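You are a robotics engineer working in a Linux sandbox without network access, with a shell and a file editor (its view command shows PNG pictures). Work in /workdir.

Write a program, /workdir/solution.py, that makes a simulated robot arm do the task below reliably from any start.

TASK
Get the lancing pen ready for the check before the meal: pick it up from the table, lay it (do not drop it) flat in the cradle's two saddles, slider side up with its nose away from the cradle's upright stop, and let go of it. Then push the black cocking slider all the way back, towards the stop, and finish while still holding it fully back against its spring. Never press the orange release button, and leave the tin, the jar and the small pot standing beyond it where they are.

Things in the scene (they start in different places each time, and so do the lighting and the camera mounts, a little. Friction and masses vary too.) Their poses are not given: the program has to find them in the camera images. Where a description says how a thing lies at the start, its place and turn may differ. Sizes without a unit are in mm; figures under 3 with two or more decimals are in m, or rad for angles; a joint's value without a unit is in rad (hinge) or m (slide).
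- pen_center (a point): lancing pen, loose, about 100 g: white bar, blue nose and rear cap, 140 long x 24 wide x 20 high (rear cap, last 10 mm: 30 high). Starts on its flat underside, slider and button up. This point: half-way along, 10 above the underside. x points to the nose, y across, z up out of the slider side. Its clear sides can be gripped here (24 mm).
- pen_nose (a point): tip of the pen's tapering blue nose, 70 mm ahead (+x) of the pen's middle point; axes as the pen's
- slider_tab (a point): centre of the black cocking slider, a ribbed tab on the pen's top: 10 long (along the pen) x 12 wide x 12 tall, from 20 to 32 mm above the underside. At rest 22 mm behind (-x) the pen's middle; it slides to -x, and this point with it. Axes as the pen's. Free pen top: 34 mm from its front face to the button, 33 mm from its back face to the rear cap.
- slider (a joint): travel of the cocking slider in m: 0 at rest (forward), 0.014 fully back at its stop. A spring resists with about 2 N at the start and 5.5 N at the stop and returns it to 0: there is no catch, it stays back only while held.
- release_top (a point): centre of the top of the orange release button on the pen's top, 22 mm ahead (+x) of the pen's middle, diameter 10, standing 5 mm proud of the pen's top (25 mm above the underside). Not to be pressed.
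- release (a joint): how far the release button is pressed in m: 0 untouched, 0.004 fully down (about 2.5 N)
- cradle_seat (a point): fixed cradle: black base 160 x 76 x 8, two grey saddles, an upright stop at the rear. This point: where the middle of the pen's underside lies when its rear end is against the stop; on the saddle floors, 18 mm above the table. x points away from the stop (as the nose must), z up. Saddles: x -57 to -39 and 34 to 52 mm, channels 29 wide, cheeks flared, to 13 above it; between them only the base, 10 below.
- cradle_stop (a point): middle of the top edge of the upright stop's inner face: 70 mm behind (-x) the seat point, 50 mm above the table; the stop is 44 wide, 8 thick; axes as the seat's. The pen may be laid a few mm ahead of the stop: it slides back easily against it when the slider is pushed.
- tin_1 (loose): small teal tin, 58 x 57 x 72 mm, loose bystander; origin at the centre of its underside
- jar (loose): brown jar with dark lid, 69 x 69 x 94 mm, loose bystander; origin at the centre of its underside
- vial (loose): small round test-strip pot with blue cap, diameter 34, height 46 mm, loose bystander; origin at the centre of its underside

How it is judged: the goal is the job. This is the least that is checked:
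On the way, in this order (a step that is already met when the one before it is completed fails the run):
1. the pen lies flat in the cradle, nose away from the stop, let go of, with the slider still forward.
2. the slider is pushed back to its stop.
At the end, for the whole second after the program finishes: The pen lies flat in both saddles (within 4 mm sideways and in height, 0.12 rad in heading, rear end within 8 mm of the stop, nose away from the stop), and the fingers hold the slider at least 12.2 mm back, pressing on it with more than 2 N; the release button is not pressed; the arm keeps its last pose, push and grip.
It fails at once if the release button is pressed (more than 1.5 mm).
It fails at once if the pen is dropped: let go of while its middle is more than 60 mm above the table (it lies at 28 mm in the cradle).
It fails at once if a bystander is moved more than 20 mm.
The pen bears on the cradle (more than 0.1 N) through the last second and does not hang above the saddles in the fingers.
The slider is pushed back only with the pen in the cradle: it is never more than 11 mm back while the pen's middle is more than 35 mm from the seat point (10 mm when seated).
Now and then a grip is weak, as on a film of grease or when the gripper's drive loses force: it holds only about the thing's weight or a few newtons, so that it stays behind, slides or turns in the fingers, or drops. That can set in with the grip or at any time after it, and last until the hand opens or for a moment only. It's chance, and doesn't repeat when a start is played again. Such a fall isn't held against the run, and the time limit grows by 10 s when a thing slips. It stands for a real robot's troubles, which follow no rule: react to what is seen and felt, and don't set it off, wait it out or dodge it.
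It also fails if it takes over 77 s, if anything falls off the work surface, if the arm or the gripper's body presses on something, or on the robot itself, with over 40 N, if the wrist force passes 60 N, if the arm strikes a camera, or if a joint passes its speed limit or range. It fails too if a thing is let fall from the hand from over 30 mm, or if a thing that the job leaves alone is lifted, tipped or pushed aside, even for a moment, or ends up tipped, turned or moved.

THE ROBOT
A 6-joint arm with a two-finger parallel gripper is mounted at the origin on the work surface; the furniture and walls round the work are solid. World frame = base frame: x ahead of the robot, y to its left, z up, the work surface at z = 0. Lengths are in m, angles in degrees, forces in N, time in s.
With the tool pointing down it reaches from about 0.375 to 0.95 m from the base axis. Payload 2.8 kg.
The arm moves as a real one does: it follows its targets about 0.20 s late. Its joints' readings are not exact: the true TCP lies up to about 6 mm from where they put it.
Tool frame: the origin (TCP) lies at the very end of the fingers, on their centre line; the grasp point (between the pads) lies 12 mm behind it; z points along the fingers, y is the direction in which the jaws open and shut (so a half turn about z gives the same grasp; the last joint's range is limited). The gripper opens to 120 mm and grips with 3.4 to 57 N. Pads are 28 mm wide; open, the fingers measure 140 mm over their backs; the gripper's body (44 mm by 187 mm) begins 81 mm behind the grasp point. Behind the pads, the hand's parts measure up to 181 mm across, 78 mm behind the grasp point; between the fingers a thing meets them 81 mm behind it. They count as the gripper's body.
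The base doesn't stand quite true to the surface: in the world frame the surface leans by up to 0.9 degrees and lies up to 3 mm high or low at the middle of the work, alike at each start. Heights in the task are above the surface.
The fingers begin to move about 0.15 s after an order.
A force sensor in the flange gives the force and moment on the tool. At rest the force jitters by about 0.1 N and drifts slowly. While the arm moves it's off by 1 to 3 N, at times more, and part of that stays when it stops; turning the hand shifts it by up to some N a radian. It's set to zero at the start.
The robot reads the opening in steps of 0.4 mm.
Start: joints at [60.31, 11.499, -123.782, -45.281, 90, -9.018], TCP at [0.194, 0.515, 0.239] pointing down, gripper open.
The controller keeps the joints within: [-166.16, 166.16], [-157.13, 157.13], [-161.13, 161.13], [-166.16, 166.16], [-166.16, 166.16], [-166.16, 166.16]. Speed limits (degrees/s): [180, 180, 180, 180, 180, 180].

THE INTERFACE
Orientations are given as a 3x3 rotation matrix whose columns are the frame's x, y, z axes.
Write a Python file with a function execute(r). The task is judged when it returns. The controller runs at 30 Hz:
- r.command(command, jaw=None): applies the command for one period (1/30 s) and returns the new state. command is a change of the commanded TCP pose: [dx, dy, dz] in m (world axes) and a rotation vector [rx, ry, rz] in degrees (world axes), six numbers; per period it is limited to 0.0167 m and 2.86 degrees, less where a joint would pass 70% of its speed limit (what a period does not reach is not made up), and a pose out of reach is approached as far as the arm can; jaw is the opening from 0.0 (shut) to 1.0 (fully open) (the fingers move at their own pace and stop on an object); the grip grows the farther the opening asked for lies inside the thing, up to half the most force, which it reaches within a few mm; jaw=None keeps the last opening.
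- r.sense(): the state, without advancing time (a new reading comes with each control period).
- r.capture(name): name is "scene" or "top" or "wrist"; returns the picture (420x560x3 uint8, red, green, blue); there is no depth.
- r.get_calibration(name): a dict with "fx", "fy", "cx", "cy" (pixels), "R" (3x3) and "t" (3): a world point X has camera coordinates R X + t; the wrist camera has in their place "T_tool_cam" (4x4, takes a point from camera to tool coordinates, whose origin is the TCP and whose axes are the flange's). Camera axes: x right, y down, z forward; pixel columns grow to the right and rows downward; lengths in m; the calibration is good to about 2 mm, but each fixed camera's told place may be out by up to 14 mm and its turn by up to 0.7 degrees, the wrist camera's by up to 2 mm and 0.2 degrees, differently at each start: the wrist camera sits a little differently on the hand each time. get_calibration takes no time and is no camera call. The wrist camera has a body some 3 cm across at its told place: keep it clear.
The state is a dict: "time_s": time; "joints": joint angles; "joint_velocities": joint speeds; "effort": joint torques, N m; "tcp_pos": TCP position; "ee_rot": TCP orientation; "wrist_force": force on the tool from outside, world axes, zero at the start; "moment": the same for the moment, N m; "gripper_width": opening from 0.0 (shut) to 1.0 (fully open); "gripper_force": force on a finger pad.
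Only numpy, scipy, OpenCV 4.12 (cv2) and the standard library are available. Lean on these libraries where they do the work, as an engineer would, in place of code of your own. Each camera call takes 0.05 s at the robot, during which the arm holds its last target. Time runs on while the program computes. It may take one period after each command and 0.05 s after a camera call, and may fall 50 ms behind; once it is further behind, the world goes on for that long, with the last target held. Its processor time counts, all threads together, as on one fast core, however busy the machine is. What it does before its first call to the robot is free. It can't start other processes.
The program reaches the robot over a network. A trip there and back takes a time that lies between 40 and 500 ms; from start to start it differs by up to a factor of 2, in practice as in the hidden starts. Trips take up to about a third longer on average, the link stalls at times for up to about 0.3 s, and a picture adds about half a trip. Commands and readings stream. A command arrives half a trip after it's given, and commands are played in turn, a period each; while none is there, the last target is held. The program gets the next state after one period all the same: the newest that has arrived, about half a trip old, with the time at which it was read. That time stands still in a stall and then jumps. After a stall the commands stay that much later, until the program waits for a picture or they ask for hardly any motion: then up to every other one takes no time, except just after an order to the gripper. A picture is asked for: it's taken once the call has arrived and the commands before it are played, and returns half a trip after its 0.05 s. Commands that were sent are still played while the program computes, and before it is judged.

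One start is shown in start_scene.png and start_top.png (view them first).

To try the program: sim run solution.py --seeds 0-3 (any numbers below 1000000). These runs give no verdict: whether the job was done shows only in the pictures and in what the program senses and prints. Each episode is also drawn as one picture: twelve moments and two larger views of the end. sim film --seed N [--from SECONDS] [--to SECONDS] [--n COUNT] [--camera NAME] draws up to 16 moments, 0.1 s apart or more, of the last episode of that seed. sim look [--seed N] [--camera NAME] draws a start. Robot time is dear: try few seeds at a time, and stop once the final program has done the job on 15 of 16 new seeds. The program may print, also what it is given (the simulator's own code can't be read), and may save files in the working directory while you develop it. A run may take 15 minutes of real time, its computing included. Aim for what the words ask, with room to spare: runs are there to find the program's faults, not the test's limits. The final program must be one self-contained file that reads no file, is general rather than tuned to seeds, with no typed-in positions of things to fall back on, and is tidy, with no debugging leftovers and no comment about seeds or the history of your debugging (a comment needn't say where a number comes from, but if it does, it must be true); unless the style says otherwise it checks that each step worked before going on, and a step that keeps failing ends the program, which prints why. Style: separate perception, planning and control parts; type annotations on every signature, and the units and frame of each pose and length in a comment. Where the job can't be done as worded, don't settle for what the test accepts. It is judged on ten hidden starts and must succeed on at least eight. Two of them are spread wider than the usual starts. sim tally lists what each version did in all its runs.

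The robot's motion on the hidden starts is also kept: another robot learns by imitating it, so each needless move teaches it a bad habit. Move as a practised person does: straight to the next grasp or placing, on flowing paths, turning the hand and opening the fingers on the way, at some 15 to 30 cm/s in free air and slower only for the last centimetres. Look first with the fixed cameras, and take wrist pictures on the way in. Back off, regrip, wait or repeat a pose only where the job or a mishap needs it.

View /workdir/start_scene.png

View /workdir/start_top.png

```bash
cd /workdir; ls -la; sim --help; sim run --help; sim look --help; sim film --help; nproc; python3 -V
```

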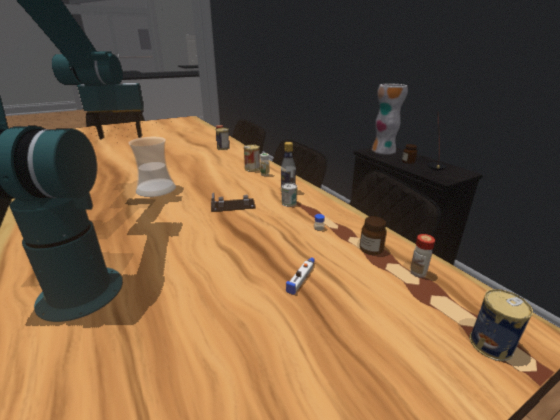

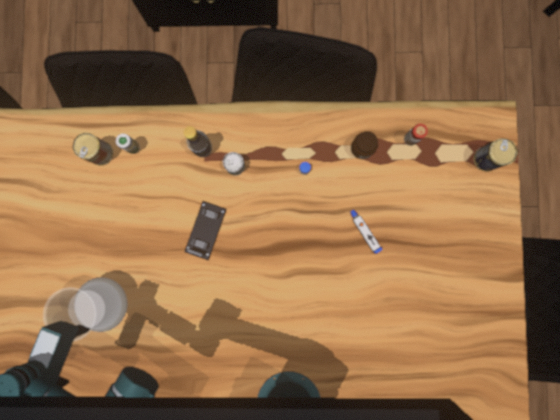

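```text
total 664
drwxr-xr-x  3 agent agent   4096 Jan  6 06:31 .
drwxr-xr-x 23 root  root    4096 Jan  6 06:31 ..
drwxr-xr-x  2 agent agent   4096 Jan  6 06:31 pics
-rw-r--r--  1 agent agent 333839 Jan  1  1970 start_scene.png
-rw-r--r--  1 agent agent 328725 Jan  1  1970 start_top.png
usage: sim [-h] {run,look,film,tally} ...

positional arguments:
  {run,look,film,tally}

options:
  -h, --help            show this help message and exit
usage: sim run [-h] [--seeds SEEDS] [--film] program

positional arguments:
  program

options:
  -h, --help     show this help message and exit
  --seeds SEEDS
  --film
usage: sim look [-h] [--seed SEED] [--camera CAMERA]

options:
  -h, --help       show this help message and exit
  --seed SEED
  --camera CAMERA
usage: sim film [-h] [--seed SEED] [--from START] [--to STOP] [--n N]
                [--camera CAMERA]

options:
  -h, --help       show this help message and exit
  --seed SEED
  --from START
  --to STOP
  --n N
  --camera CAMERA
4
Python 3.13.15
```

```bash
cd /workdir; for s in 0 1 2 3 4 5 6 7; do sim look --seed $s --camera top; done; sim look --seed 0 --camera wrist; sim look --seed 0; ls -la pics; sim tally
```

```text
picture: /workdir/pics/look_1.png
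picture: /workdir/pics/look_2.png
picture: /workdir/pics/look_3.png
picture: /workdir/pics/look_4.png
picture: /workdir/pics/look_5.png
picture: /workdir/pics/look_6.png
picture: /workdir/pics/look_7.png
picture: /workdir/pics/look_8.png
picture: /workdir/pics/look_9.png
picture: /workdir/pics/look_10.png
total 3320
drwxr-xr-x 2 agent agent   4096 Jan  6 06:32 .
drwxr-xr-x 3 agent agent   4096 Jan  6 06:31 ..
-rw-r--r-- 1 agent agent 331857 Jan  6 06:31 look_1.png
-rw-r--r-- 1 agent agent 323097 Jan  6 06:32 look_10.png
-rw-r--r-- 1 agent agent 334852 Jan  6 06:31 look_2.png
-rw-r--r-- 1 agent agent 338528 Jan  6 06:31 look_3.png
-rw-r--r-- 1 agent agent 334862 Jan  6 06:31 look_4.png
-rw-r--r-- 1 agent agent 335949 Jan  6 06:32 look_5.png
-rw-r--r-- 1 agent agent 341734 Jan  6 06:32 look_6.png
-rw-r--r-- 1 agent agent 336110 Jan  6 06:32 look_7.png
-rw-r--r-- 1 agent agent 341530 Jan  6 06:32 look_8.png
-rw-r--r-- 1 agent agent 350605 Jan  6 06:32 look_9.png
no runs yet
```

```bash
cd /workdir; python3 -c "
import cv2,numpy as np
im=[cv2.imread(f'pics/look_{i}.png') for i in range(1,10)]
print([i.shape for i in im])
cv2.imwrite('m.png',np.vstack([np.hstack(im[i*3:i*3+3]) for i in range(3)]))"
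```

View /workdir/m.png

```text
[(420, 560, 3), (420, 560, 3), (420, 560, 3), (420, 560, 3), (420, 560, 3), (420, 560, 3), (420, 560, 3), (420, 560, 3), (420, 560, 3)]
```

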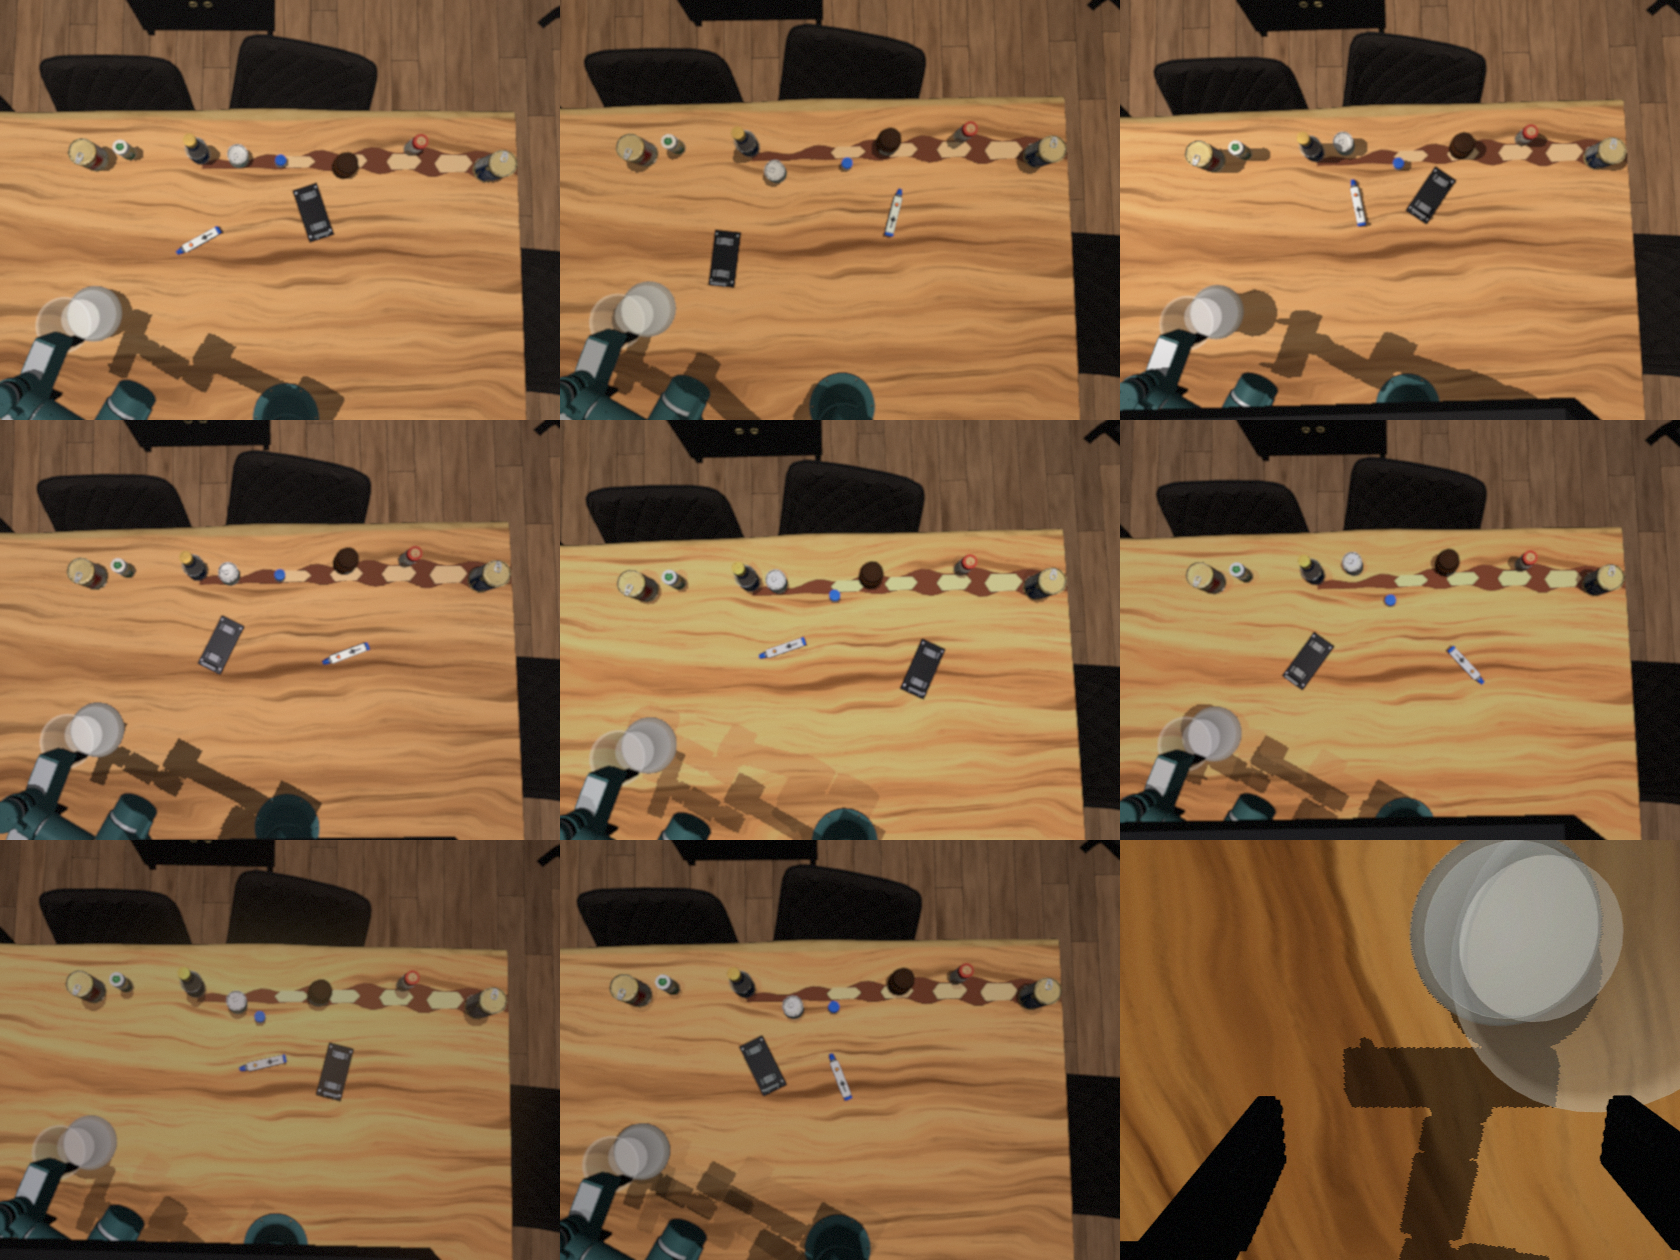

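```bash
cd /workdir; mkdir -p d; cat > probe.py <<'E'
import numpy as np, pickle, time
def execute(r):
    np.set_printoptions(precision=4,suppress=True)
    s=r.sense(); print(s)
    c={n:r.get_calibration(n) for n in('top','scene','wrist')}; print(c)
    im={}
    for n in c:
        im[n]=r.capture(n); print(n,r.sense()['time_s'])
    for i in range(10): print(r.command([0]*6)['time_s'],end=' ')
    pickle.dump((s,c,im),open('/workdir/d/probe.pkl','wb'))
E
sim run probe.py --seeds 0; ls d pics
```

View /workdir/pics/look_10.png

```text
seed 0: ran (2.73 s)
  peaks (forces smoothed over 0.04 s; joint_speed as a share of its limit): {'wrist_N': 1.07, 'joint_speed': 0.01}
  printed:
    {'time_s': 0.0, 'joints': array([  60.307 ,   11.7883, -124.1639,  -45.0064,   89.9997,   -9.0208]), 'joint_velocities': array([ 0.0224,  0.7958, -1.4976,  0.9257, -0.2007,  0.0109]), 'effort': array([  0.0798, -23.4445,  15.1122,  -3.8002,   0.008 ,   0.0019]), 'tcp_pos': array([0.1917, 0.5102, 0.2318]), 'ee_rot': array([[ 0.353 ,  0.9356, -0.0082],
           [ 0.9355, -0.353 , -0.0143],
           [-0.0163, -0.0026, -0.9999]]), 'wrist_force': array([0., 0., 0.]), 'moment': array([-0.    , -0.0007,  0.0004]), 'gripper_force': 0.0, 'gripper_width': 0.9997834776815455}
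    {'top': {'fx': 474.2578186723501, 'fy': 474.2578186723501, 'cx': 273.0475950045958, 'cy': 208.68038550098433, 'R': array([[-0.003 , -0.9999, -0.0102],
           [-0.9965,  0.0038, -0.084 ],
           [ 0.0841,  0.0099, -0.9964]]), 't': array([0.0408, 0.5861, 1.3279])}, 'scene': {'fx': 318.2801848099711, 'fy': 318.2801848099711, 'cx': 279.2439469602267, 'cy': 200.76044664176598, 'R': array([[ 0.8711, -0.4898, -0.0361],
           [-0.2411, -0.3623, -0.9003],
           [ 0.4279,  0.793 , -0.4337]]), 't': array([-0.4783,  0.1954,  0.7859])}, 'wrist': {'fx': 467.264542478963, 'fy': 467.264542478963, 'cx': 276.0638234107576, 'cy': 207.52363089108823, 'T_tool_cam': array([[-0.0002, -0.961 , -0.2764,  0.0776],
           [ 1.    , -0.0002, -0.0002, -0.0172],
           [ 0.0002, -0.2764,  0.961 , -0.1618],
           [ 0.    ,  0.    ,  0.    ,  1.    ]])}}
    top 0.2417
    scene 0.575
    wrist 0.9083
    0.9417 0.975 1.0083 1.0417 1.075 1.1083 1.1417 1.175 1.2083 1.2417 
seed 0 drawn, picture: /workdir/pics/film_1_0.png
1 run
d:
probe.pkl

pics:
film_1_0.png
look_1.png
look_10.png
look_2.png
look_3.png
look_4.png
look_5.png
look_6.png
look_7.png
look_8.png
look_9.png
```

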